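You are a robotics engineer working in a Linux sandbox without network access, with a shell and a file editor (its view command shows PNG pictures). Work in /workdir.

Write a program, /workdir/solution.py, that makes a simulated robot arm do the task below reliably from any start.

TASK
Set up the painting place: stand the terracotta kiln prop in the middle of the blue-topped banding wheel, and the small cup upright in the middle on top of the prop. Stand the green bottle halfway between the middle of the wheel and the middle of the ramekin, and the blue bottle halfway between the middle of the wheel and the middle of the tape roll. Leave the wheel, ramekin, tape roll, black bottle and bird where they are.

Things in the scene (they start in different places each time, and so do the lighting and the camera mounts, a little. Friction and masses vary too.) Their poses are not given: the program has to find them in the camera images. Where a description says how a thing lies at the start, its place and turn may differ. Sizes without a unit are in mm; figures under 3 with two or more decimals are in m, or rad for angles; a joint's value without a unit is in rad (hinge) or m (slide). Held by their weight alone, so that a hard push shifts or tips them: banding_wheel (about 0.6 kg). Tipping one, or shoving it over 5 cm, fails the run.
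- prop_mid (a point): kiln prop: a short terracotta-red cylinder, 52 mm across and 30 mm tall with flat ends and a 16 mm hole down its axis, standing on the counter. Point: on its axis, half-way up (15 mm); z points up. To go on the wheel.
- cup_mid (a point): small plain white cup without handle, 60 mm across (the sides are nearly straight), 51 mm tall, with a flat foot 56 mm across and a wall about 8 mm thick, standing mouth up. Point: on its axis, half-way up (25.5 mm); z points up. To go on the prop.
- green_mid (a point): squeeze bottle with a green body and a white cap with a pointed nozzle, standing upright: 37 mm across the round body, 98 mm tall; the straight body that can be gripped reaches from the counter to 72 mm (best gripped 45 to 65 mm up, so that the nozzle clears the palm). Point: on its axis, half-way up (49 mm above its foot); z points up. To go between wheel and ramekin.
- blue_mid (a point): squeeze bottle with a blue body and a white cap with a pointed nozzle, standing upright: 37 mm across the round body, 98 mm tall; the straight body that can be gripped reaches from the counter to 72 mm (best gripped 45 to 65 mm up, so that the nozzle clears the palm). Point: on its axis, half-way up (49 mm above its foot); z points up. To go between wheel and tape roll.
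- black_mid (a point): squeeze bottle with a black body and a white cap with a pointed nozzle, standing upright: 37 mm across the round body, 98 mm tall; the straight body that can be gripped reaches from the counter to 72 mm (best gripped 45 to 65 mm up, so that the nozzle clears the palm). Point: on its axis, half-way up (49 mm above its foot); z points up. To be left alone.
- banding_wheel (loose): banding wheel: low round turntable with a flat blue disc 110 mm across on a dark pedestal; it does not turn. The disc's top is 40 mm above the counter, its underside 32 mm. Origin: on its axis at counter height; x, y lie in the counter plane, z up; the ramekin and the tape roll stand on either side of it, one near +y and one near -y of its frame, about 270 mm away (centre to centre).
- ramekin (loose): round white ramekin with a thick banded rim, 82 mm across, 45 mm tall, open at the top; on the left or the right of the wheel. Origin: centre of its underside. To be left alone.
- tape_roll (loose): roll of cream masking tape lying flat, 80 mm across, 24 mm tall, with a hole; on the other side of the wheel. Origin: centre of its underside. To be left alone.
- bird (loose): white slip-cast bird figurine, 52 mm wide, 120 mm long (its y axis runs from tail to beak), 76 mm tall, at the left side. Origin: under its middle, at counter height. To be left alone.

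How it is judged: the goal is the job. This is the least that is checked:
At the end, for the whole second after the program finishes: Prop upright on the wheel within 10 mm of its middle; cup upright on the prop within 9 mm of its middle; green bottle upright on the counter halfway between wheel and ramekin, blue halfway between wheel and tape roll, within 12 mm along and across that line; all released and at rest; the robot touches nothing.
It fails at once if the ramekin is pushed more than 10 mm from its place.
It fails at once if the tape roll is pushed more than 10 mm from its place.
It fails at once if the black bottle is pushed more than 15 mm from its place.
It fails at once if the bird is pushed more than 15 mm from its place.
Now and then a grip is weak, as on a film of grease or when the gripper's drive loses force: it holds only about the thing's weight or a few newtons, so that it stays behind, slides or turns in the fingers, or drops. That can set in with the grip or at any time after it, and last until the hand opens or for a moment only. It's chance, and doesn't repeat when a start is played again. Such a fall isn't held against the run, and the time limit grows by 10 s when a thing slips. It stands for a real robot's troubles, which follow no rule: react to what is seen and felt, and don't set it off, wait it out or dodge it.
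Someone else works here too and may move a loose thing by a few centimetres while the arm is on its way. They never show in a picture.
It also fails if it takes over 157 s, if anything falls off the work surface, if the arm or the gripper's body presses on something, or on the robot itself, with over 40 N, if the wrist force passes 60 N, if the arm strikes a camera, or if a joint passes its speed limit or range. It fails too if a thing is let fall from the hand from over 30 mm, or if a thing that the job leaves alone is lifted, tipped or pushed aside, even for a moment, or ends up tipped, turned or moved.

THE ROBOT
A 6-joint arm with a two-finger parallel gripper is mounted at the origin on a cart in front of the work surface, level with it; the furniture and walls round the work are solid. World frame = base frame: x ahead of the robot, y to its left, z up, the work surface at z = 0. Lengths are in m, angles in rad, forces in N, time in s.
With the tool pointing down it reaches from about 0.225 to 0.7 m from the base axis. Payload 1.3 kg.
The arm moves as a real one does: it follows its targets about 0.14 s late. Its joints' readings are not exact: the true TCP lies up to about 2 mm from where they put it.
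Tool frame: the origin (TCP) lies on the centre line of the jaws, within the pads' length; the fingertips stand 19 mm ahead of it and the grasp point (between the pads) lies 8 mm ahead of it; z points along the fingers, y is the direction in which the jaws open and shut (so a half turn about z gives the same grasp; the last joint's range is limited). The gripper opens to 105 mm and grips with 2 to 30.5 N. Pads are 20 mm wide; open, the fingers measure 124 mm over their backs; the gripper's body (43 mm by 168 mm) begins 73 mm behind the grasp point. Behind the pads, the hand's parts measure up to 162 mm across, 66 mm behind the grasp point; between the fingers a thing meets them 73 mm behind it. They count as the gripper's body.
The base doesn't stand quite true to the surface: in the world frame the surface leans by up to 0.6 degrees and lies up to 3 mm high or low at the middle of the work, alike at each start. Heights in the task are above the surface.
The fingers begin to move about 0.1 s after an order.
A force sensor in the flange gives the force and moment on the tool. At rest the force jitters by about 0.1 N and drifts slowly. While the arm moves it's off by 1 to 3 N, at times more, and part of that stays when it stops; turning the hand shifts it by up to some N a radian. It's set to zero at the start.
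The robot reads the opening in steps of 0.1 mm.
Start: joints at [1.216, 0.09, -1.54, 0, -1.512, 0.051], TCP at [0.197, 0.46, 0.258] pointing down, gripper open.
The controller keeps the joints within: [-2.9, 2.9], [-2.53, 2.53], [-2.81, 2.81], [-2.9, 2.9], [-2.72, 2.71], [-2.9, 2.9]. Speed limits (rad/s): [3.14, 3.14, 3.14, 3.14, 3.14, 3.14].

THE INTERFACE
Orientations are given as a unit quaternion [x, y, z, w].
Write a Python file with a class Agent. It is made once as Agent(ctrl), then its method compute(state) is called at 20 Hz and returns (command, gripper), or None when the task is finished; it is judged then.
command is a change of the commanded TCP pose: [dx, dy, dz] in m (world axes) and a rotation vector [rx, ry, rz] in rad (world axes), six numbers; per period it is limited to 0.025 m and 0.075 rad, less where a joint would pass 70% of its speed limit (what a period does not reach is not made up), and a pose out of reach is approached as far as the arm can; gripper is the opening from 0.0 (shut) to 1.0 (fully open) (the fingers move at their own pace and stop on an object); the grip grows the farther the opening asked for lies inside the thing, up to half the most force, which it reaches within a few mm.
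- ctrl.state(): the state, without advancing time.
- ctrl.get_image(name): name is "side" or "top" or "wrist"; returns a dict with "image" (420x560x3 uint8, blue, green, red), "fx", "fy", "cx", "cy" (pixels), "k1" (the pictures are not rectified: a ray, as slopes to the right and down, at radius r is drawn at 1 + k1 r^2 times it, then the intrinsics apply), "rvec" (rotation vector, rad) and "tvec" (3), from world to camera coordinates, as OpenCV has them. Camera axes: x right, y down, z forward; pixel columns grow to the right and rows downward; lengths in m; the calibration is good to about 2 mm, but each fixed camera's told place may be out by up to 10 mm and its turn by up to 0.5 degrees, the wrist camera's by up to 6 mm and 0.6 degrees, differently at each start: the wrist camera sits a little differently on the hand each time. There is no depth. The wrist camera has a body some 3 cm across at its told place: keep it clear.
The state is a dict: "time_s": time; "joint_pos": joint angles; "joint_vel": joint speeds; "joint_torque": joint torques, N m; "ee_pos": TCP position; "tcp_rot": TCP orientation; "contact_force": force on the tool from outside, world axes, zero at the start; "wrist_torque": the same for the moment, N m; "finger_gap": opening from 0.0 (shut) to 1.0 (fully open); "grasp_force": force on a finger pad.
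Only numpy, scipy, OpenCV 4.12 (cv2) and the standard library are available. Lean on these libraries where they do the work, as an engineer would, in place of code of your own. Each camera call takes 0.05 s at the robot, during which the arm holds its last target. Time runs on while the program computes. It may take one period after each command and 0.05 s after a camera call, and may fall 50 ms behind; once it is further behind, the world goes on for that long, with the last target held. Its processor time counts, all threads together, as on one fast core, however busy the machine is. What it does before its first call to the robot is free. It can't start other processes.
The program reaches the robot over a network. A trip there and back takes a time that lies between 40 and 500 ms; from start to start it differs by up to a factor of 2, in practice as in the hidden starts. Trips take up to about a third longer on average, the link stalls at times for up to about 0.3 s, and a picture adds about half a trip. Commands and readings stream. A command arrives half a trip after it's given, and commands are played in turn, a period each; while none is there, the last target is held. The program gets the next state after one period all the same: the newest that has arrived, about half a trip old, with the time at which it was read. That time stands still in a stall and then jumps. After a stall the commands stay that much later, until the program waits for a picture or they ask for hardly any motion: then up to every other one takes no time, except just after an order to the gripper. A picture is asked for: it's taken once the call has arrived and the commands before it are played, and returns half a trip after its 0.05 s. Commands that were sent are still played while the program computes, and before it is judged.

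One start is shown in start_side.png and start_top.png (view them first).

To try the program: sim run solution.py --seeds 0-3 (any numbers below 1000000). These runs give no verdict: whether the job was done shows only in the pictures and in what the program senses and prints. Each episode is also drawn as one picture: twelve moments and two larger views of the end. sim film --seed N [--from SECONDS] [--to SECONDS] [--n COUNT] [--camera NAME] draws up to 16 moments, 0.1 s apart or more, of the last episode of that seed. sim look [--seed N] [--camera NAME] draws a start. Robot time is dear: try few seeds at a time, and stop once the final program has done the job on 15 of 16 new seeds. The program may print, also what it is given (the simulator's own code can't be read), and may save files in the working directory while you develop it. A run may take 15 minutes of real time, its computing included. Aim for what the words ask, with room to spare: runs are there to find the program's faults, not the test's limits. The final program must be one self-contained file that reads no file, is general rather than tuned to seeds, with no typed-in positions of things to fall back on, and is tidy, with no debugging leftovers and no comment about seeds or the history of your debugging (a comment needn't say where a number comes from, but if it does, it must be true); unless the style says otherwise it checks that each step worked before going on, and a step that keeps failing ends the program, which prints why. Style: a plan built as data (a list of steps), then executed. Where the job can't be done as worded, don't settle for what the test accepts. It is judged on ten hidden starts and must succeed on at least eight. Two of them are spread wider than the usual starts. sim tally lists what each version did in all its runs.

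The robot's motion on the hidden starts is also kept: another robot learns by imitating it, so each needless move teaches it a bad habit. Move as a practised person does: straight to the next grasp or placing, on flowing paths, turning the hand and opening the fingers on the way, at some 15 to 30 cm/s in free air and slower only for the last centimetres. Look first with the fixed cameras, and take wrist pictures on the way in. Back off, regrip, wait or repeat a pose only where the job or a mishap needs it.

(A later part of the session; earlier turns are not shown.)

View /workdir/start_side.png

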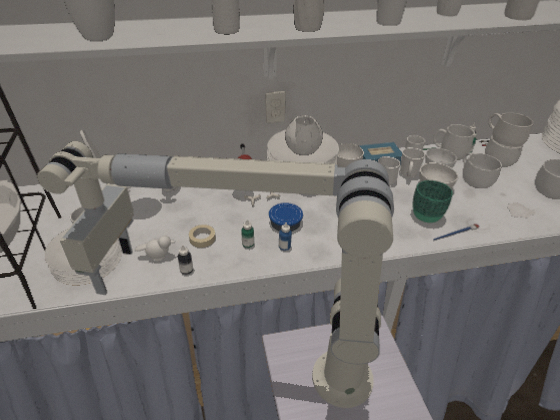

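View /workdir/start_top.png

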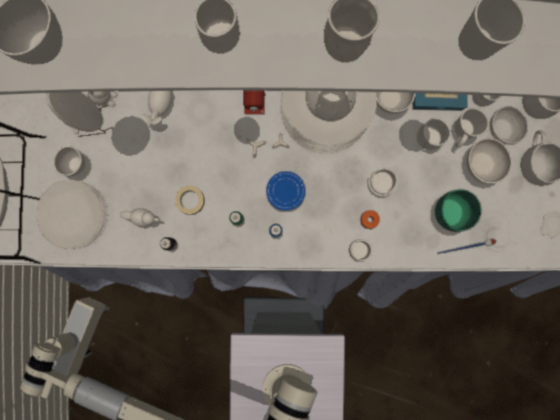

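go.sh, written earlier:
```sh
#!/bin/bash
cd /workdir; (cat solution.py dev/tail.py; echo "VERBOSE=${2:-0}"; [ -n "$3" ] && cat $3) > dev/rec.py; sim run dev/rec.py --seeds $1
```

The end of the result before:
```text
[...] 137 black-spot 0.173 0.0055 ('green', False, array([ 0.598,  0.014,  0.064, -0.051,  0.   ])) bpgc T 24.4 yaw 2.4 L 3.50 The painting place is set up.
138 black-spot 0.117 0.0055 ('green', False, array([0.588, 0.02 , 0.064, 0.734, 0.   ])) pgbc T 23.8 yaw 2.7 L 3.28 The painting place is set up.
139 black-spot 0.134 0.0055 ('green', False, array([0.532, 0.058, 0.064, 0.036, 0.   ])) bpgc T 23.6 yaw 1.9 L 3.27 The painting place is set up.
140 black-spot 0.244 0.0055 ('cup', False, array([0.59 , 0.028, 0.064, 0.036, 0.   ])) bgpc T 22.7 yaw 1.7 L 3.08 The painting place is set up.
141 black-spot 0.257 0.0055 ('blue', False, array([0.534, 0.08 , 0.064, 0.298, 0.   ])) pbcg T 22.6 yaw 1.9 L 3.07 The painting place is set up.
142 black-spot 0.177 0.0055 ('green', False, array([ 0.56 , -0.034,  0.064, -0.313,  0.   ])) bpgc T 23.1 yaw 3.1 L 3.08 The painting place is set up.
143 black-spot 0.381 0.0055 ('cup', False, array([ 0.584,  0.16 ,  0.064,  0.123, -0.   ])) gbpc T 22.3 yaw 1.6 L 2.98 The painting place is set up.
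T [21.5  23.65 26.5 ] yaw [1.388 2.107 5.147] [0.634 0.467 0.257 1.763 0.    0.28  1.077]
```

```bash
cd /workdir && cat solution.py | sed -n 1,700p
```

```bash
cd /workdir && cat dev/go.sh; cat dev/tail.py; sim tally | tail -40
```

```text
"""Set up the painting place: prop on the wheel, cup on the prop, a bottle on either side.

The top camera gives the layout, from which a list of pick and place steps is built. On the way
in to each grasp or placing, one wrist picture is matched to the outlines of the things. The
wrist camera's mounting is corrected at the start from its view of the finger pads.

A hand pose is [x, y, z, yaw, pitch]: the TCP, the turn about the vertical, and the lean about
the jaws' axis (0 points straight down).
"""
import copy
import itertools
from collections import Counter, namedtuple
from dataclasses import dataclass, field
from functools import cached_property

import cv2
import numpy as np
from scipy.ndimage import uniform_filter1d
from scipy.optimize import least_squares
from scipy.spatial.distance import pdist
from scipy.spatial.transform import Rotation

cv2.setNumThreads(1)

UP = np.array([0.0, 0.0, 1.0])
FLAT = np.eye(3)[:2]
PERIOD = 0.05

# The hand, in the tool frame.
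FULL_OPENING = 0.105
GRASP_POINT = np.array([0.0, 0.0, 0.008])
FINGERTIP = 0.019
PAD_HEEL, PAD_HALF_WIDTH, PAD_FACE, PAD_BACK = -0.0279, 0.00995, 0.00066, 0.00272

# The arm: height of the shoulder, and the lengths from there to the elbow, the wrist and the TCP.
SHOULDER, UPPER_ARM, FOREARM, WRIST_LENGTH = 0.223, 0.329, 0.47, 0.265

# Motion.
SPEED, ACCELERATION = 0.28, 0.8
POSE_SCALE = np.array([1, 1, 1, 0.25, 0.35])    # a radian of yaw or pitch counts as this much path
STEEPEST_LEAN = 1.1         # of the hand, when it stands a fallen thing up
CLEARANCE = 0.02            # kept between the hand or its load and other things
JAW_MARGIN = 0.03           # the jaws open this much wider than the thing
EMPTY_GAP = 0.014           # fingers closer than this hold nothing
TOUCH_FORCE, BUMP_FORCE = 1.5, 8.0
PRESS = 0.002               # how far the target leads the hand when a thing is set down
MAX_TRIES = 5
TOP_CAMERA_ERROR = 0.02     # a thing found farther than this from where it was surveyed has been moved

# Share of an outline that must lie on edges: to look no further, to be believed, and to be
# believed where the thing was known to be.
SURE_FIT, LEAST_FIT, EXPECTED_FIT = 0.7, 0.42, 0.32

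# The part of the counter that is searched: x range, y range.
WORK_AREA = np.array([[0.33, 0.68], [-0.45, 0.52]])


class Mishap(Exception):
    """A step did not work; the job is planned again from what is seen."""


class GiveUp(Exception):
    """The job cannot be finished."""


# ---------------------------------------------------------------------------------- geometry

def unit(v):
    return v / (np.linalg.norm(v, axis=-1, keepdims=True) + 1e-12)


def distance(a, b):
    """Distance in the plane of the counter."""
    return np.linalg.norm(np.asarray(a)[..., :2] - np.asarray(b)[..., :2], axis=-1)


def grid(*axes):
    return np.stack(np.meshgrid(*axes, indexing="ij"), axis=-1).reshape(-1, len(axes))


def span(reach, step):
    return np.arange(-reach, reach + step / 2, step)


def hand_rotation(pose):
    """Rotation matrix of a hand pose, or of each of many."""
    pose = np.asarray(pose)
    angles = np.stack([pose[..., 3], pose[..., 4], np.full_like(pose[..., 3], np.pi)], axis=-1)
    return Rotation.from_euler("ZYX", angles).as_matrix()


def frame_along(axis):
    """A rotation matrix whose z column is the axis."""
    side = unit(np.cross(axis, (0.6, 0.64, 0.48)))
    return np.column_stack([side, np.cross(axis, side), axis])


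def lean_of(axis):
    return np.arccos(np.clip(axis[2], -1, 1))


def ring(radius, height, count):
    a = np.linspace(0, 2 * np.pi, count, endpoint=False)
    return np.c_[radius * np.cos(a), radius * np.sin(a), np.full(count, height)]


class Shape:
    """A solid of revolution, given by its profile of (radius, height) in mm.

    `rims` lists the profile corners that show as edges from above, and `side_rims` and `foot_rims`
    those that do from the side and from below, where that differs. `walls`, `paint` and `white`
    list, by their first corner, the faces that have a silhouette, that show the thing's colour,
    and that do not. `grip` is the height of the grasp.
    """
    CELL = 0.0005

    def __init__(self, profile, rims, paint, walls=(), side_rims=None, foot_rims=None, white=(), grip=0):
        self.profile = np.array(profile) / 1000
        self.radius, self.height = self.profile.max(axis=0)
        self.walls, self.grip = walls, grip / 1000
        self.rims = [np.vstack([ring(r, z, int(np.clip(r * 1500, 8, 60))) for r, z in self.profile[corners]])
                     for corners in (rims, side_rims or rims, foot_rims or side_rims or rims)]
        self.paint, self.white = (
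            np.reshape([ring(r, z, 16) for i in faces for r, z in np.linspace(*self.profile[i:i + 2], 4)[1:3]], (-1, 3))
            for faces in (paint, white))
        section = np.zeros((220, 130), np.uint8)
        corners = np.round(self.profile / self.CELL + (0, 4)).astype(np.int32)
        self.section = cv2.erode(cv2.fillPoly(section, [corners], 1), np.ones((3, 3), np.uint8))

    def visible(self, points, eye):
        """Which of the points the solid does not hide from `eye`, all in its own frame."""
        rays = points[:, None] + unit(eye - points)[:, None] * np.arange(0.002, 0.09, 0.002)[:, None]
        column = (np.hypot(rays[..., 0], rays[..., 1]) / self.CELL + 0.5).clip(0, 129).astype(int)
        row = (rays[..., 2] / self.CELL + 4.5).clip(0, 219).astype(int)
        return ~self.section[row, column].any(axis=1)

    def outline(self, eye):
        """Points and tangents of the edges seen from `eye`, all in the solid's own frame."""
        rims = self.rims[np.digitize(lean_of(unit(eye)), [0.9, 2.3])]
        points, tangents = [rims], [unit(np.cross(UP, rims))]
        for i in self.walls:
            (r0, z0), (r1, z1) = self.profile[i:i + 2]
            cosine = (r0 + (r1 - r0) / (z1 - z0) * (eye[2] - z0)) / (np.hypot(*eye[:2]) + 1e-9)
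            if abs(cosine) > 0.95:
                continue
            along = np.linspace(0.1, 0.9, max(2, int((z1 - z0) / 0.006)))[:, None]
            for a in np.arctan2(eye[1], eye[0]) + np.arccos(cosine) * np.array([-1, 1]):
                low = np.array([r0 * np.cos(a), r0 * np.sin(a), z0])
                high = np.array([r1 * np.cos(a), r1 * np.sin(a), z1])
                points.append(low + along * (high - low))
                tangents.append(np.tile(unit(high - low), (len(along), 1)))
        points, tangents = np.vstack(points), np.vstack(tangents)
        seen = self.visible(points, eye)
        seen |= not seen.any()
        return points[seen], tangents[seen]


BOTTLE = Shape([(0, 0), (16, 0.5), (18.5, 5.5), (18.3, 61.7), (12.6, 72.8), (12.5, 82.5), (5.6, 83.5), (1.9, 98),
                (0, 98)], rims=[2, 3, 4, 5, 6, 7], side_rims=[1, 4, 5, 6], walls=[2, 3, 4, 6],
               paint=[2, 3], white=[4, 5], grip=52)
SHAPES = {
    "wheel": Shape([(0, 0), (30, 0), (30, 33), (54.8, 34), (54.6, 40), (40, 40), (0, 40)],
                   rims=[3, 4], paint=[4]),
    "ramekin": Shape([(0, 0), (34, 1.3), (40.8, 29), (37.2, 29.2), (35.9, 42.5), (32.9, 43), (30.5, 6.3), (0, 6)],
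                     rims=[2, 3, 4, 5, 6], paint=[3, 5, 6]),
    "tape": Shape([(26.3, 1.5), (40, 2.3), (40, 24.2), (26.4, 24.2)], rims=[0, 1, 2, 3], walls=[1], paint=[2]),
    "prop": Shape([(8, 2.5), (25.8, 3), (25.5, 30), (8.2, 30)], rims=[0, 1, 2, 3], walls=[1], paint=[1, 2], grip=18),
    "cup": Shape([(0, 0), (21.5, 0), (25.5, 0.3), (28.8, 6.5), (29.5, 50), (25.8, 49.7), (24, 8.5), (0, 8)],
                 rims=[3, 4, 5, 6], side_rims=[2, 4, 5], foot_rims=[1, 3, 4], walls=[3], paint=[0, 3, 5, 6],
                 grip=28),
    "green": BOTTLE, "blue": BOTTLE, "black": BOTTLE,
}
HUES = {"wheel": "blue", "prop": "red", "green": "green", "blue": "blue"}


@dataclass
class Thing:
    name: str
    foot: np.ndarray                                    # middle of its underside
    axis: np.ndarray = field(default_factory=UP.copy)
    seen_close: bool = False                            # measured by the wrist camera

    @property
    def shape(self):
        return SHAPES[self.name]

    @property
    def upright(self):
        return lean_of(self.axis) < 0.12

    @property
    def middle(self):
        return self.foot + self.axis * self.shape.height / 2

    @property
    def top(self):
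        return max(column[3] for column in self.columns())

    def columns(self):
        """Upright cylinders (x, y, radius, top) that cover the thing."""
        r, h = self.shape.radius, self.shape.height
        if abs(self.axis[2]) > 0.99:
            return [(*self.middle[:2], r, self.middle[2] + h / 2)]
        centres = self.foot + np.linspace(0.15, 0.85, 3)[:, None] * h * self.axis
        return [(x, y, r, z + r) for x, y, z in centres]


def hand_points(opening, leaning=False):
    """Points over the fingers, the body, the camera and the wrist, in the tool frame."""
    across = np.array([opening / 2, opening / 2 + 0.011])
    fingers = grid([-0.01, 0.01], np.r_[-across, across], [FINGERTIP, -0.005, -0.03])
    depths = np.arange(-0.058, -0.15, -0.012) if leaning else [-0.058]
    body = grid([-0.0215, 0.0215], np.linspace(-0.084, 0.084, 11), depths)
    camera = grid([0.065, 0.08, 0.096], [-0.01, 0.007, 0.023], [-0.11, -0.14])
    wrist = grid([-0.05, 0, 0.05], [-0.045, 0, 0.045], [-0.18, -0.22, -WRIST_LENGTH] if leaning else [-0.18])
    return np.vstack([fingers, body, camera, wrist])


def solid_points(shape, foot, axis):
    """Points round the bottom, the middle and the top of a thing."""
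    rings = [ring(shape.radius, z, 10) for z in (0, shape.height / 2, shape.height)]
    return foot + np.vstack(rings) @ frame_along(axis).T


def clearances(poses, points, columns):
    """For each hand pose, the least gap between the tool-frame points and the columns."""
    poses = np.atleast_2d(poses)
    world = poses[:, None, :3] + points @ hand_rotation(poses).transpose(0, 2, 1)
    x, y, z = (world[..., i, None] for i in range(3))
    beside = np.hypot(x - columns[:, 0], y - columns[:, 1]) - columns[:, 2]
    return np.maximum(beside, z - columns[:, 3]).min(axis=(1, 2))


# ------------------------------------------------------------------------------------ vision

def hue_strengths(colour):
    """For blue, green and red, from 0 to 1: how clearly white-balanced BGR values have that hue."""
    b, g, r = np.moveaxis(np.log(colour + 0.03), -1, 0)
    return {"blue": (np.minimum(b - r - 0.15, 2 * (b - g)) / 0.35).clip(0, 1),
            "green": (np.minimum(g - r - 0.08, 2.5 * (g - b)) / 0.25).clip(0, 1),
            "red": ((r - g - 0.2) / 0.25).clip(0, 1)}


def edge_directions(log_image, contrast):
    """Per pixel, the doubled angle of the gradient as a vector, of length 1 on a clear edge."""
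    gx = cv2.Sobel(log_image, cv2.CV_32F, 1, 0, scale=1 / 8)
    gy = cv2.Sobel(log_image, cv2.CV_32F, 0, 1, scale=1 / 8)
    xx, yy, xy = (cv2.transform(p, np.ones((1, 3))) for p in (gx * gx, gy * gy, gx * gy))
    return np.dstack([xx - yy, 2 * xy]) / (xx + yy + contrast ** 2)[..., None]


def sample(image, pixels):
    return cv2.remap(image, pixels.astype(np.float32), None, cv2.INTER_LINEAR,
                     borderMode=cv2.BORDER_REPLICATE)


def best_of(fits):
    """The (score, thing) with the highest score."""
    return max(fits, key=lambda fit: fit[0])


class View:
    """A picture with its camera; `correction` is a shift and a turn in camera coordinates."""

    def __init__(self, shot, correction=np.zeros(6)):
        self.shot = shot
        self.focal = np.array([shot["fx"], shot["fy"]])
        self.centre = np.array([shot["cx"], shot["cy"]])
        self.correct(correction)
        self.soft = cv2.GaussianBlur(shot["image"].astype(np.float32), (0, 0), 0.8)
        pixels = self.soft[::8, ::8].reshape(-1, 3)
        light = pixels.sum(axis=1)
        self.white = np.median(pixels[light >= np.percentile(light, 70)], axis=0)
        self.open = np.zeros(self.soft.shape[:2], np.uint8)     # 1 where the scene can be seen
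        self.open[3:-3, 3:-3] = 1

    @cached_property
    def coarse_edges(self):
        return cv2.GaussianBlur(edge_directions(np.log(cv2.pyrDown(self.soft) + 20), 0.05), (0, 0), 0.8)

    @cached_property
    def fine_edges(self):
        return edge_directions(np.log(self.soft + 20), 0.06)

    def correct(self, correction):
        turn = Rotation.from_rotvec(correction[3:])
        self.rotation = (turn * Rotation.from_rotvec(self.shot["rvec"])).as_matrix()
        self.shift = turn.apply(self.shot["tvec"]) + correction[:3]
        self.eye = -self.rotation.T @ self.shift

    def project(self, points):
        local = points @ self.rotation.T + self.shift
        slope = local[..., :2] / np.maximum(local[..., 2:], 0.01)
        square = np.minimum(slope[..., :1] ** 2 + slope[..., 1:] ** 2, 1.5)
        return slope * (1 + self.shot["k1"] * square) * self.focal + self.centre

    def project_edges(self, points, tangents):
        """Pixels of edge points and the edges' normals there."""
        pixels = self.project(points)
        along = unit(self.project(points + 1e-4 * tangents) - pixels)
        return pixels, along[:, ::-1] * (-1, 1)

    def cover(self, points):
        """Mark what lies behind the convex hull of the points as hidden."""
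        hull = cv2.convexHull(self.project(points).astype(np.int32))
        cv2.fillConvexPoly(self.open, hull, 0)
        cv2.polylines(self.open, [hull], True, 0, 5)

    def shows(self, pixels):
        at = np.atleast_2d(pixels)[None] if pixels.ndim < 3 else pixels
        mask = cv2.remap(self.open, at.astype(np.float32), None, cv2.INTER_NEAREST)
        return mask.reshape(pixels.shape[:-1]) > 0

    def nearest_edges(self, pixels, normals, reach):
        """Offset along each normal to the clearest edge nearby, and whether there is one."""
        steps = span(reach + 1, 0.5)
        strips = sample(self.soft, pixels[:, None] + normals[:, None] * steps[:, None])
        slope = np.linalg.norm(strips[:, 2:] - strips[:, :-2], axis=2)
        slope /= strips.mean(axis=(1, 2))[:, None] + 20
        before, here, after, steps = slope[:, :-2], slope[:, 1:-1], slope[:, 2:], steps[2:-2]
        peaks = (here >= before) & (here > after) & (here > 0.04)
        best = np.argmax(peaks * here / (here + 0.1) * np.exp(-0.5 * (steps / reach) ** 2), axis=1)
        a, b, c, found = (v[np.arange(len(best)), best] for v in (before, here, after, peaks))
        offsets = steps[best] + (0.25 * (a - c) / np.minimum(a - 2 * b + c, -1e-6)).clip(-0.25, 0.25)
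        return offsets, found & self.shows(pixels)

    def snap(self, pixels_at, normals, x, spread, reach):
        """Change the parameters x, each by about its spread at most, to put pixels on edges."""
        pixels = pixels_at(x)
        offsets, found = self.nearest_edges(pixels, normals, reach)
        slopes = np.column_stack([((pixels_at(x + step) - pixels) * normals).sum(axis=1) / 0.01
< truncated lines 332-432 >
... step), [0.0])


def calibrate_wrist(shot, tcp, tool, opening):
    """The wrist camera's correction that puts the finger pads where the picture shows them."""
    view = View(shot)
    points, tangents, inward = [], [], []
    for side in (-1, 1):
        w, face, back = PAD_HALF_WIDTH, side * (opening / 2 + PAD_FACE), side * (opening / 2 + PAD_BACK)
        for a, b in np.array([[(w, back, PAD_HEEL), (w, back, FINGERTIP)],
                              [(w, back, PAD_HEEL), (-w, back, PAD_HEEL)],
                              [(-w, face, PAD_HEEL), (-w, face, FINGERTIP)],
                              [(w, face, FINGERTIP), (-w, face, FINGERTIP)]]):
            points += list(np.linspace(a, b, 16)[2:-2])
            tangents += [unit(b - a)] * 12
            inward += [(0, face, 0)] * 12
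    points, tangents, inward = tcp + points @ tool.T, tangents @ tool.T, tcp + inward @ tool.T
    pixels, normals = view.project_edges(points, tangents)
    normals *= np.sign(((view.project(inward) - pixels) * normals).sum(axis=1))[:, None]

    def pixels_at(correction):
        view.correct(correction)
        return view.project(points)

    # The pads are darker than all round them: find the shift that shows this best, then fit.
    shifts = grid(*[span(0.009, 0.001)] * 2, span(0.009, 0.0015))
    moved = view.project(points + (shifts @ view.rotation)[:, None])
    shade = np.log(view.soft.mean(axis=2) + 10)
    darker = sample(shade, moved - 2 * normals) - sample(shade, moved + 2 * normals)
    correction = np.r_[shifts[darker.clip(-0.3, 0.3).mean(axis=1).argmax()], 0, 0, 0]
    for reach in (4, 3, 2):
        correction = view.snap(pixels_at, normals, correction, np.array([4, 4, 4, 1, 0.4, 2]) / 1000, reach)
    offsets, found = view.nearest_edges(pixels_at(correction), normals, 2)
    if (found & (np.abs(offsets) < 1.2)).mean() < LEAST_FIT:
        raise GiveUp("the wrist camera does not show the finger pads")
    return correction


class Survey:
    """The layout as the top camera shows it: `things` by name, and other obstacles as `columns`.

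    The picture is laid out as a map of the counter, on which rings and discs are matched.
    """
    CELL, LEVEL, BORDER = 0.002, 0.04, 0.07
    ANGLES = np.linspace(0, 2 * np.pi, 90, endpoint=False)
    CIRCLE = np.c_[np.cos(ANGLES), np.sin(ANGLES)]

    def __init__(self, shot):
        self.view = View(shot)
        self.xs, self.ys = (np.arange(low - self.BORDER, high + self.BORDER, self.CELL) for low, high in WORK_AREA)
        places = grid(self.xs, self.ys, [self.LEVEL]).reshape(len(self.xs), len(self.ys), 3)
        border = round(self.BORDER / self.CELL)
        self.free = np.zeros(places.shape[:2], bool)
        self.free[border:-border, border:-border] = True
        colour = sample(shot["image"].astype(np.float32), self.view.project(places))
        self.colour = colour / np.percentile(colour[self.free][::7], 60, axis=0).astype(np.float32)
        self.log = np.log(self.colour + 0.1)
        self.light = cv2.transform(self.log, np.full((1, 3), 1 / 3))
        self.directions = edge_directions(self.log, 0.02)
        self.things, self.columns = {}, []
        self.find_coloured()
        self.find_bottles()
        self.find_tape()
        self.find_white()

    def band(self, image, inner, outer):
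        """Mean of the image over a ring, in mm, round each cell."""
        offsets = span(np.ceil(outer / 2) * 2, 2)
        r = np.hypot(*np.meshgrid(offsets, offsets))
        kernel = ((r >= inner) & (r <= outer)).astype(np.float32)
        return cv2.filter2D(image, -1, kernel / kernel.sum())

    def along_edges(self, points, normals, part=np.s_[:]):
        """How well edges run through the points (in mm from each cell) across the normals."""
        half = int(np.abs(points).max() / 2) + 2
        kernel = np.zeros((2 * half + 1, 2 * half + 1, 2), np.float32)
        angle = 2 * np.arctan2(normals[:, 0], normals[:, 1])
        np.add.at(kernel, tuple(np.round(points / 2 + half).astype(int).T), np.c_[np.cos(angle), np.sin(angle)])
        return sum(cv2.filter2D(self.directions[part][..., i], -1, kernel[..., i]) for i in (0, 1)) / len(points)

    def circles(self, *radii):
        return self.along_edges(np.vstack([self.CIRCLE * r for r in radii]), np.tile(self.CIRCLE, (len(radii), 1)))

    def away_from(self, spot):
        return np.hypot(self.xs[:, None] - spot[0], self.ys - spot[1])

    def place_at(self, cell, height):
        """The spot on the counter under something that shows in the cell and is this high."""
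        ray = np.array([self.xs[cell[0]], self.ys[cell[1]], self.LEVEL]) - self.view.eye
        return (self.view.eye + ray * (height - self.view.eye[2]) / ray[2]) * (1, 1, 0)

    def claim(self, what, score, least, radius):
        """The free cell with the best score, from which other things are then kept away."""
        cell = np.unravel_index(np.where(self.free, score, -1).argmax(), score.shape)
        if score[cell] < least:
            raise GiveUp(f"the top camera does not show the {what}")
        self.free &= self.away_from(self.place_at(cell, self.LEVEL)) > radius + 0.02
        return cell

    def take(self, name, score, height, least):
        self.things[name] = Thing(name, self.place_at(self.claim(name, score, least, SHAPES[name].radius), height))

    def find_coloured(self):
        blue, green, red = hue_strengths(self.colour).values()
        self.take("wheel", self.band(blue, 0, 55) - self.band(blue, 57, 65), 0.04, 0.3)
        self.take("prop", self.band(red, 9, 26) - self.band(red, 28, 36), 0.025, 0.3)
        mug = self.band(green, 0, 60)       # the big green mug at the edge of the work
        if mug.max() > 0.4:
            cell = np.unravel_index(mug.argmax(), mug.shape)
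            self.columns.append((*self.place_at(cell, 0.06)[:2], 0.07, 0.12))
            self.free &= self.away_from(self.place_at(cell, self.LEVEL)) > 0.075

    def from_height(self, image, height):
        """A map in which things of this height show over their place on the counter."""
        scale = (self.view.eye[2] - self.LEVEL) / (self.view.eye[2] - height)
        row, column = (self.view.eye[:2] - (self.xs[0], self.ys[0])) / self.CELL * (1 - scale)
        return cv2.warpAffine(image, np.array([[scale, 0, column], [0, scale, row]]), image.shape[::-1],
                              flags=cv2.INTER_LINEAR | cv2.WARP_INVERSE_MAP)

    def find_bottles(self):
        """Three bright caps on dark bodies; then which body is the greenest and which the bluest."""
        collar, wall = self.band(self.light, 13, 19), self.circles(19, 20)
        body = np.minimum(self.from_height(collar, 0.06), self.from_height(self.band(self.light, 0, 17), 0.005))
        cap = self.from_height(self.band(self.light, 5, 11), 0.082)
        edges = self.from_height(self.circles(12, 13), 0.08) + self.from_height(wall, 0.06) + self.from_height(wall, 0)
        score = (cap - body).clip(0, 0.5) * (self.band(self.light, 34, 42) - body).clip(0, 0.6) * edges.clip(0) / 3
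        cells = [self.claim("bottles", score, 0.015, BOTTLE.radius) for _ in range(3)]
        dark = (-self.light).clip(0.01) ** 2
        colour, weight = self.band(self.log * dark[..., None], 0, 20), self.band(dark, 0, 20)
        b, g, r = np.array([colour[cell] / weight[cell] for cell in cells]).T
        order = max(itertools.permutations(range(3)), key=lambda o: (g - (b + r) / 2)[o[0]] + (b - r)[o[1]])
        for name, i in zip(("green", "blue", "black"), order):
            self.things[name] = Thing(name, self.place_at(cells[i], self.LEVEL))

    def find_tape(self):
        yellow = self.log[..., 1] - self.log[..., 0]
        cream = self.band(yellow, 29, 38) - np.maximum(self.band(yellow, 0, 22), self.band(yellow, 45, 52))
        self.take("tape", cream.clip(0, 0.2) * self.circles(26, 27, 40).clip(0) * self.beside_wheel(), 0.022, 0.005)

    def beside_wheel(self):
        wheel = self.things["wheel"].foot
        return (np.abs(self.away_from(wheel) - 0.27) < 0.08) & (np.abs(self.ys - wheel[1]) > 0.14)

    def find_white(self):
        """The ramekin, the cup and the bird look alike, so the best three places are chosen together."""
        # A white rim shows as a thin line, which the edge of a shadow does not.
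        disc = cv2.getStructuringElement(cv2.MORPH_ELLIPSE, (9, 9))
        lines = cv2.morphologyEx(self.light, cv2.MORPH_CLOSE, disc) - cv2.morphologyEx(self.light, cv2.MORPH_OPEN, disc)
        lines = (lines / 0.2).clip(0, 1)
        opposite = self.away_from(2 * self.things["wheel"].foot - self.things["tape"].foot) < 0.18
        ramekin = self.circles(32, 35, 38) * self.band(lines, 31, 39) * (opposite & self.beside_wheel())
        cup = self.circles(24, 27, 30) * self.band(lines, 23, 31)
        birds, forwards = self.bird_scores()
        maps = [ramekin, cup, birds.max(axis=0) * self.band(lines, 0, 35)]
        choices = [cells for cells in itertools.product(*map(self.peaks, maps))
                   if pdist(cells).min() * self.CELL > 0.055]
        cells = max(choices, key=lambda cells: np.prod([score[cell] for score, cell in zip(maps, cells)]))
        for name, score, cell in zip(("ramekin", "cup"), maps, cells):
            if score[cell] < 0.08:
                raise GiveUp(f"the top camera does not show the {name}")
            self.things[name] = Thing(name, self.place_at(cell, 0.043))
        body, forward = self.place_at(cells[2], 0.035)[:2], forwards[birds[:, cells[2][0], cells[2][1]].argmax()]
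        self.columns += [(*(body + forward * x), r, 0.076)
                         for x, r in ((-0.05, 0.02), (-0.014, 0.03), (0.014, 0.03), (0.05, 0.02))]

    def peaks(self, score):
        """The three best free cells that lie well apart."""
        score, cells = score * self.free, []
        for _ in range(3):
            cells.append(np.unravel_index(score.argmax(), score.shape))
            score[self.away_from(self.place_at(cells[-1], self.LEVEL)) < 0.05] = -1
        return cells

    def bird_scores(self):
        """A map for each way the bird may face. From above it is three ellipses: body, head and tail."""
        circle = self.CIRCLE
        parts = [(0, 37, 26, circle), (15, 18, 18, circle[::2]), (-50, 18, 12, circle[circle[:, 0] < 0.3])]
        points = np.vstack([arc * (length, width) + (x, 0) for x, length, width, arc in parts])
        normals = np.vstack([arc * (width, length) for _, length, width, arc in parts])
        turns = Rotation.from_euler("z", np.arange(0, 360, 18), degrees=True).as_matrix()[:, :2, :2]
        scores, left = np.zeros((len(turns), *self.free.shape), np.float32), np.s_[:, np.argmax(self.ys > 0.15):]
        for score, turn in zip(scores, turns):
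            score[left] = self.along_edges(points @ turn.T, normals @ turn.T, left)
        return scores, turns[:, :, 0]


# ------------------------------------------------------------------------------------ motion

def rounded_path(waypoints, cut=0.06):
    """Closely spaced poses along the waypoints, with each corner rounded over up to `cut`."""
    corners = np.array(waypoints) * POSE_SCALE
    corners = corners[np.r_[True, np.linalg.norm(np.diff(corners, axis=0), axis=1) > 1e-4]]
    u = np.linspace(0, 1, 16)[:, None]
    path = [corners[:1]]
    for before, corner, after, limit in zip(corners, corners[1:], corners[2:], np.broadcast_to(cut, 9)):
        a, b = (corner + unit(end - corner) * min(limit, np.linalg.norm(end - corner) / 2) for end in (before, after))
        path.append((1 - u) ** 2 * a + 2 * u * (1 - u) * corner + u ** 2 * b)
    path = np.vstack(path + [np.array(waypoints[-1:]) * POSE_SCALE])
    along = np.r_[0, np.cumsum(np.linalg.norm(np.diff(path, axis=0), axis=1))]
    even = np.linspace(0, along[-1], max(3, int(along[-1] / 0.002)))
    return np.column_stack([np.interp(even, along, column) for column in path.T]) / POSE_SCALE


def timed(path, landing_speed):
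    """One pose per period along a path, easing off in bends and over the last centimetres."""
    legs = np.diff(path * POSE_SCALE, axis=0)
    step = max(np.linalg.norm(legs, axis=1).mean(), 1e-7)
    bend = np.r_[0, np.linalg.norm(np.diff(unit(legs), axis=0), axis=1), 0] / step
    along = np.arange(len(path)) * step
    limit = np.minimum(SPEED, np.sqrt(2 * ACCELERATION / (uniform_filter1d(bend, 5).clip(0) + 1e-6)))
    limit = np.minimum(limit, landing_speed + 3.5 * along[::-1])
    limit[[0, -1]] = 0
    speed = np.sqrt((limit ** 2 + 2 * ACCELERATION * np.abs(along - along[:, None])).min(axis=1))
    times = np.r_[0, np.cumsum(2 * step / (speed[1:] + speed[:-1]))]
    ticks = np.arange(0, times[-1] + 2 * PERIOD, PERIOD)
    poses = np.column_stack([np.interp(ticks, times, column) for column in path.T])
    return uniform_filter1d(poses, 3, axis=0, mode="nearest")


def awkwardness(poses):
    """A cost, in metres of path, for hand poses near the arm's limits or leaning into the clutter behind."""
    poses = np.atleast_2d(poses)
    pointing = hand_rotation(poses)[:, :, 2]
    wrist = poses[:, :3] - WRIST_LENGTH * pointing
    out, up = np.hypot(wrist[:, 0], wrist[:, 1]), wrist[:, 2] - SHOULDER
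    reach = np.hypot(out, up)
    cosine = (FOREARM ** 2 + reach ** 2 - UPPER_ARM ** 2) / (2 * FOREARM * reach)
    forearm = np.arctan2(up, out) - np.arccos(cosine.clip(-1, 1))
    bend = forearm - np.arctan2(pointing[:, 2], (pointing[:, :2] * wrist[:, :2]).sum(axis=1) / out)
    twist = np.abs(poses[:, 3] - np.arctan2(wrist[:, 1], wrist[:, 0]))
    excess = [twist + 0.6 * np.abs(poses[:, 4]) - 2.3, 0.35 - bend, bend - 2.45,
              10 * (reach - 0.76), 10 * (0.25 - reach), 10 * (wrist[:, 0] - 0.66)]
    return 3 * np.clip(excess, 0, None).sum(axis=0) + 0.01 * twist ** 2


def crowding(gaps):
    """A cost, in metres of path, for less room than is comfortable."""
    return 8 * (CLEARANCE - gaps).clip(0) + 100 * (0.007 - gaps).clip(0)


class Arm:
    """Streams commands. Its methods are generators that yield one command per period."""

    def __init__(self, state):
        self.state = state
        self.rotation = Rotation.from_quat(state["tcp_rot"])
        forward = self.rotation.apply([1, 0, 0])
        self.pose = np.r_[state["ee_pos"], np.arctan2(forward[1], forward[0]), 0.0]     # as commanded
        self.opening = FULL_OPENING

    @property
    def gap(self):
        return self.state["finger_gap"] * FULL_OPENING

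    @property
    def lift_force(self):
        return self.state["contact_force"][2]

    def command(self, pose):
        rotation = Rotation.from_matrix(hand_rotation(pose))
        change = np.r_[pose[:3] - self.pose[:3], (rotation * self.rotation.inv()).as_rotvec()]
        self.pose, self.rotation = np.array(pose), rotation
        return change, self.opening / FULL_OPENING

    def wait(self, seconds, until=lambda: False):
        for _ in range(round(seconds / PERIOD)):
            if until():
                return True
            yield self.command(self.pose)
```

```text
#!/bin/bash
cd /workdir; (cat solution.py dev/tail.py; echo "VERBOSE=${2:-0}"; [ -n "$3" ] && cat $3) > dev/rec.py; sim run dev/rec.py --seeds $1


# ---- development recorder
import pickle as _pk, time as _tm, traceback as _tb
np.set_printoptions(precision=1, suppress=True, linewidth=170)
_A=Agent
class _C:
    def __init__(s,c,a): s.c=c; s.a=a
    def get_image(s,n):
        d=s.c.get_image(n); s.a.pics.append((n,d,len(s.a.log),{k:(t.foot.copy(),t.axis.copy()) for k,t in getattr(s.a,'things',{}).items()},None if s.a.held is None else (s.a.held.name,s.a.held.foot.copy(),s.a.held.axis.copy()),s.a.arm.opening)); return d
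    def state(s): return s.c.state()
_srch=View.search
_last=[0]
def _s(self,*a,**k):
    r=_srch(self,*a,**k); _last[0]=r[0]; return r
View.search=_s
class Agent(_A):
    def __init__(s,c):
        s.log=[];s.pics=[]; super().__init__(_C(c,s)); s.cpu=[]
    def t(s): return '%5.1f'%s.arm.state['time_s']
    def compute(s,st):
        t=_tm.process_time()
        try: o=super().compute(st)
        except Exception: print(_tb.format_exc()); o=None
        s.log.append((st,s.arm.pose.copy(),s.arm.opening,_tm.process_time()-t))
        if o is None:
            k=int(s.pics[0][1]['image'].sum())%100000; print('log',k,'cpu',[round(l[3],2) for l in s.log if l[3]>.2])
            _pk.dump((s.log,s.pics),open('/workdir/data/r%d.pkl'%k,'wb'))
            g=lambda n:s.things[n].foot
            print('final', {n:((g(n)-s.spot(n,JOB[n]))*1000).round(1).tolist() for n in JOB})
        return o
    def measure(s,v,n,*a,**k):
        old=s.things[n].foot.copy(); _last[0]=-1; r=super().measure(v,n,*a,**k); d=(s.things[n].foot-old)*1000
        if (_last[0]>=0 or r) and (VERBOSE or not r or _last[0]<.55 or np.abs(d).max()>(15 if len(s.top_errors)<3 else 5)): print(s.t(),'   see',n,r,round(float(_last[0]),2),d,'pic',len(s.pics)-1)
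        return r
    def find_again(s,n,p):
        t=s.t(); yield from super().find_again(n,p); print(t,s.t(),'   found',n,s.things[n].foot*1000,s.things[n].axis*100,'pic',len(s.pics)-1)
    def measure_load(s,v):
        old=s.held; super().measure_load(v); d=(s.held.foot-old.foot)*1000
        if VERBOSE or np.abs(d).max()>2 or s.held is old: print(s.t(),'   load',d,(s.held.axis-old.axis)*100,s.held is old,'pic',len(s.pics)-1)
    def pick(s,n,g):
        t=s.t(); yield from super().pick(n,g); (VERBOSE or abs(s.arm.pose[4])>.01) and print(t,s.t(),'pick',n,s.arm.pose*(1000,1000,1000,57.3,57.3),'gap %.1f'%(s.arm.gap*1000))
    def set_down(s,target):
        f=s.arm.lift_force; r=yield from super().set_down(target); (VERBOSE or abs(target[4])>.01 or abs(s.arm.state['ee_pos'][2]-target[2])>.002) and print(s.t(),'  down',target*(1000,1000,1000,57.3,57.3),'dz %.1f cmd %.1f F %.1f grip %.1f'%((s.arm.state['ee_pos'][2]-target[2])*1000,(s.arm.pose[2]-target[2])*1000,s.arm.lift_force-f,s.arm.state['grasp_force']))
        return r
version 1, dev/probe.py: 2 runs, on seeds 0-1; peak wrist force 0 N, highest fall 0 mm, largest shift of a thing to be left alone 0 mm
version 2, dev/probe2.py: 2 runs, on seeds 4-5; peak wrist force 1 N, highest fall 0 mm, largest shift of a thing to be left alone 0 mm
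version 3, dev/rec.py: 2 runs, on seeds 4-5; peak wrist force 4 N, highest fall 0 mm, largest shift of a thing to be left alone 0 mm
version 4, dev/rec.py: 8 runs, on seeds 6-13; peak wrist force 5 N, highest fall 0 mm, largest shift of a thing to be left alone 0 mm
version 5, dev/rec.py: 12 runs, on seeds 14-25; peak wrist force 7 N, highest fall 0 mm, largest shift of a thing to be left alone 0 mm
version 6, dev/rec.py: 3 runs, on seeds 4-6; peak wrist force 18 N, highest fall 105 mm, largest shift of a thing to be left alone 3 mm
version 7, dev/rec.py: 4 runs, on seeds 4-7; peak wrist force 11 N, highest fall 117 mm, largest shift of a thing to be left alone 0 mm
version 8, dev/rec.py: 3 runs, on seeds 8-10; peak wrist force 6 N, highest fall 52 mm, largest shift of a thing to be left alone 0 mm
version 9, dev/rec.py: 2 runs, on seeds 11-12; peak wrist force 7 N, highest fall 51 mm, largest shift of a thing to be left alone 0 mm
version 10, dev/rec.py: 4 runs, on seeds 8-11; peak wrist force 6 N, highest fall 912 mm, largest shift of a thing to be left alone 0 mm
version 11, dev/rec.py: 4 runs, on seeds 8-11; peak wrist force 6 N, highest fall 44 mm, largest shift of a thing to be left alone 0 mm
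The program as it stands hasn't run.
```

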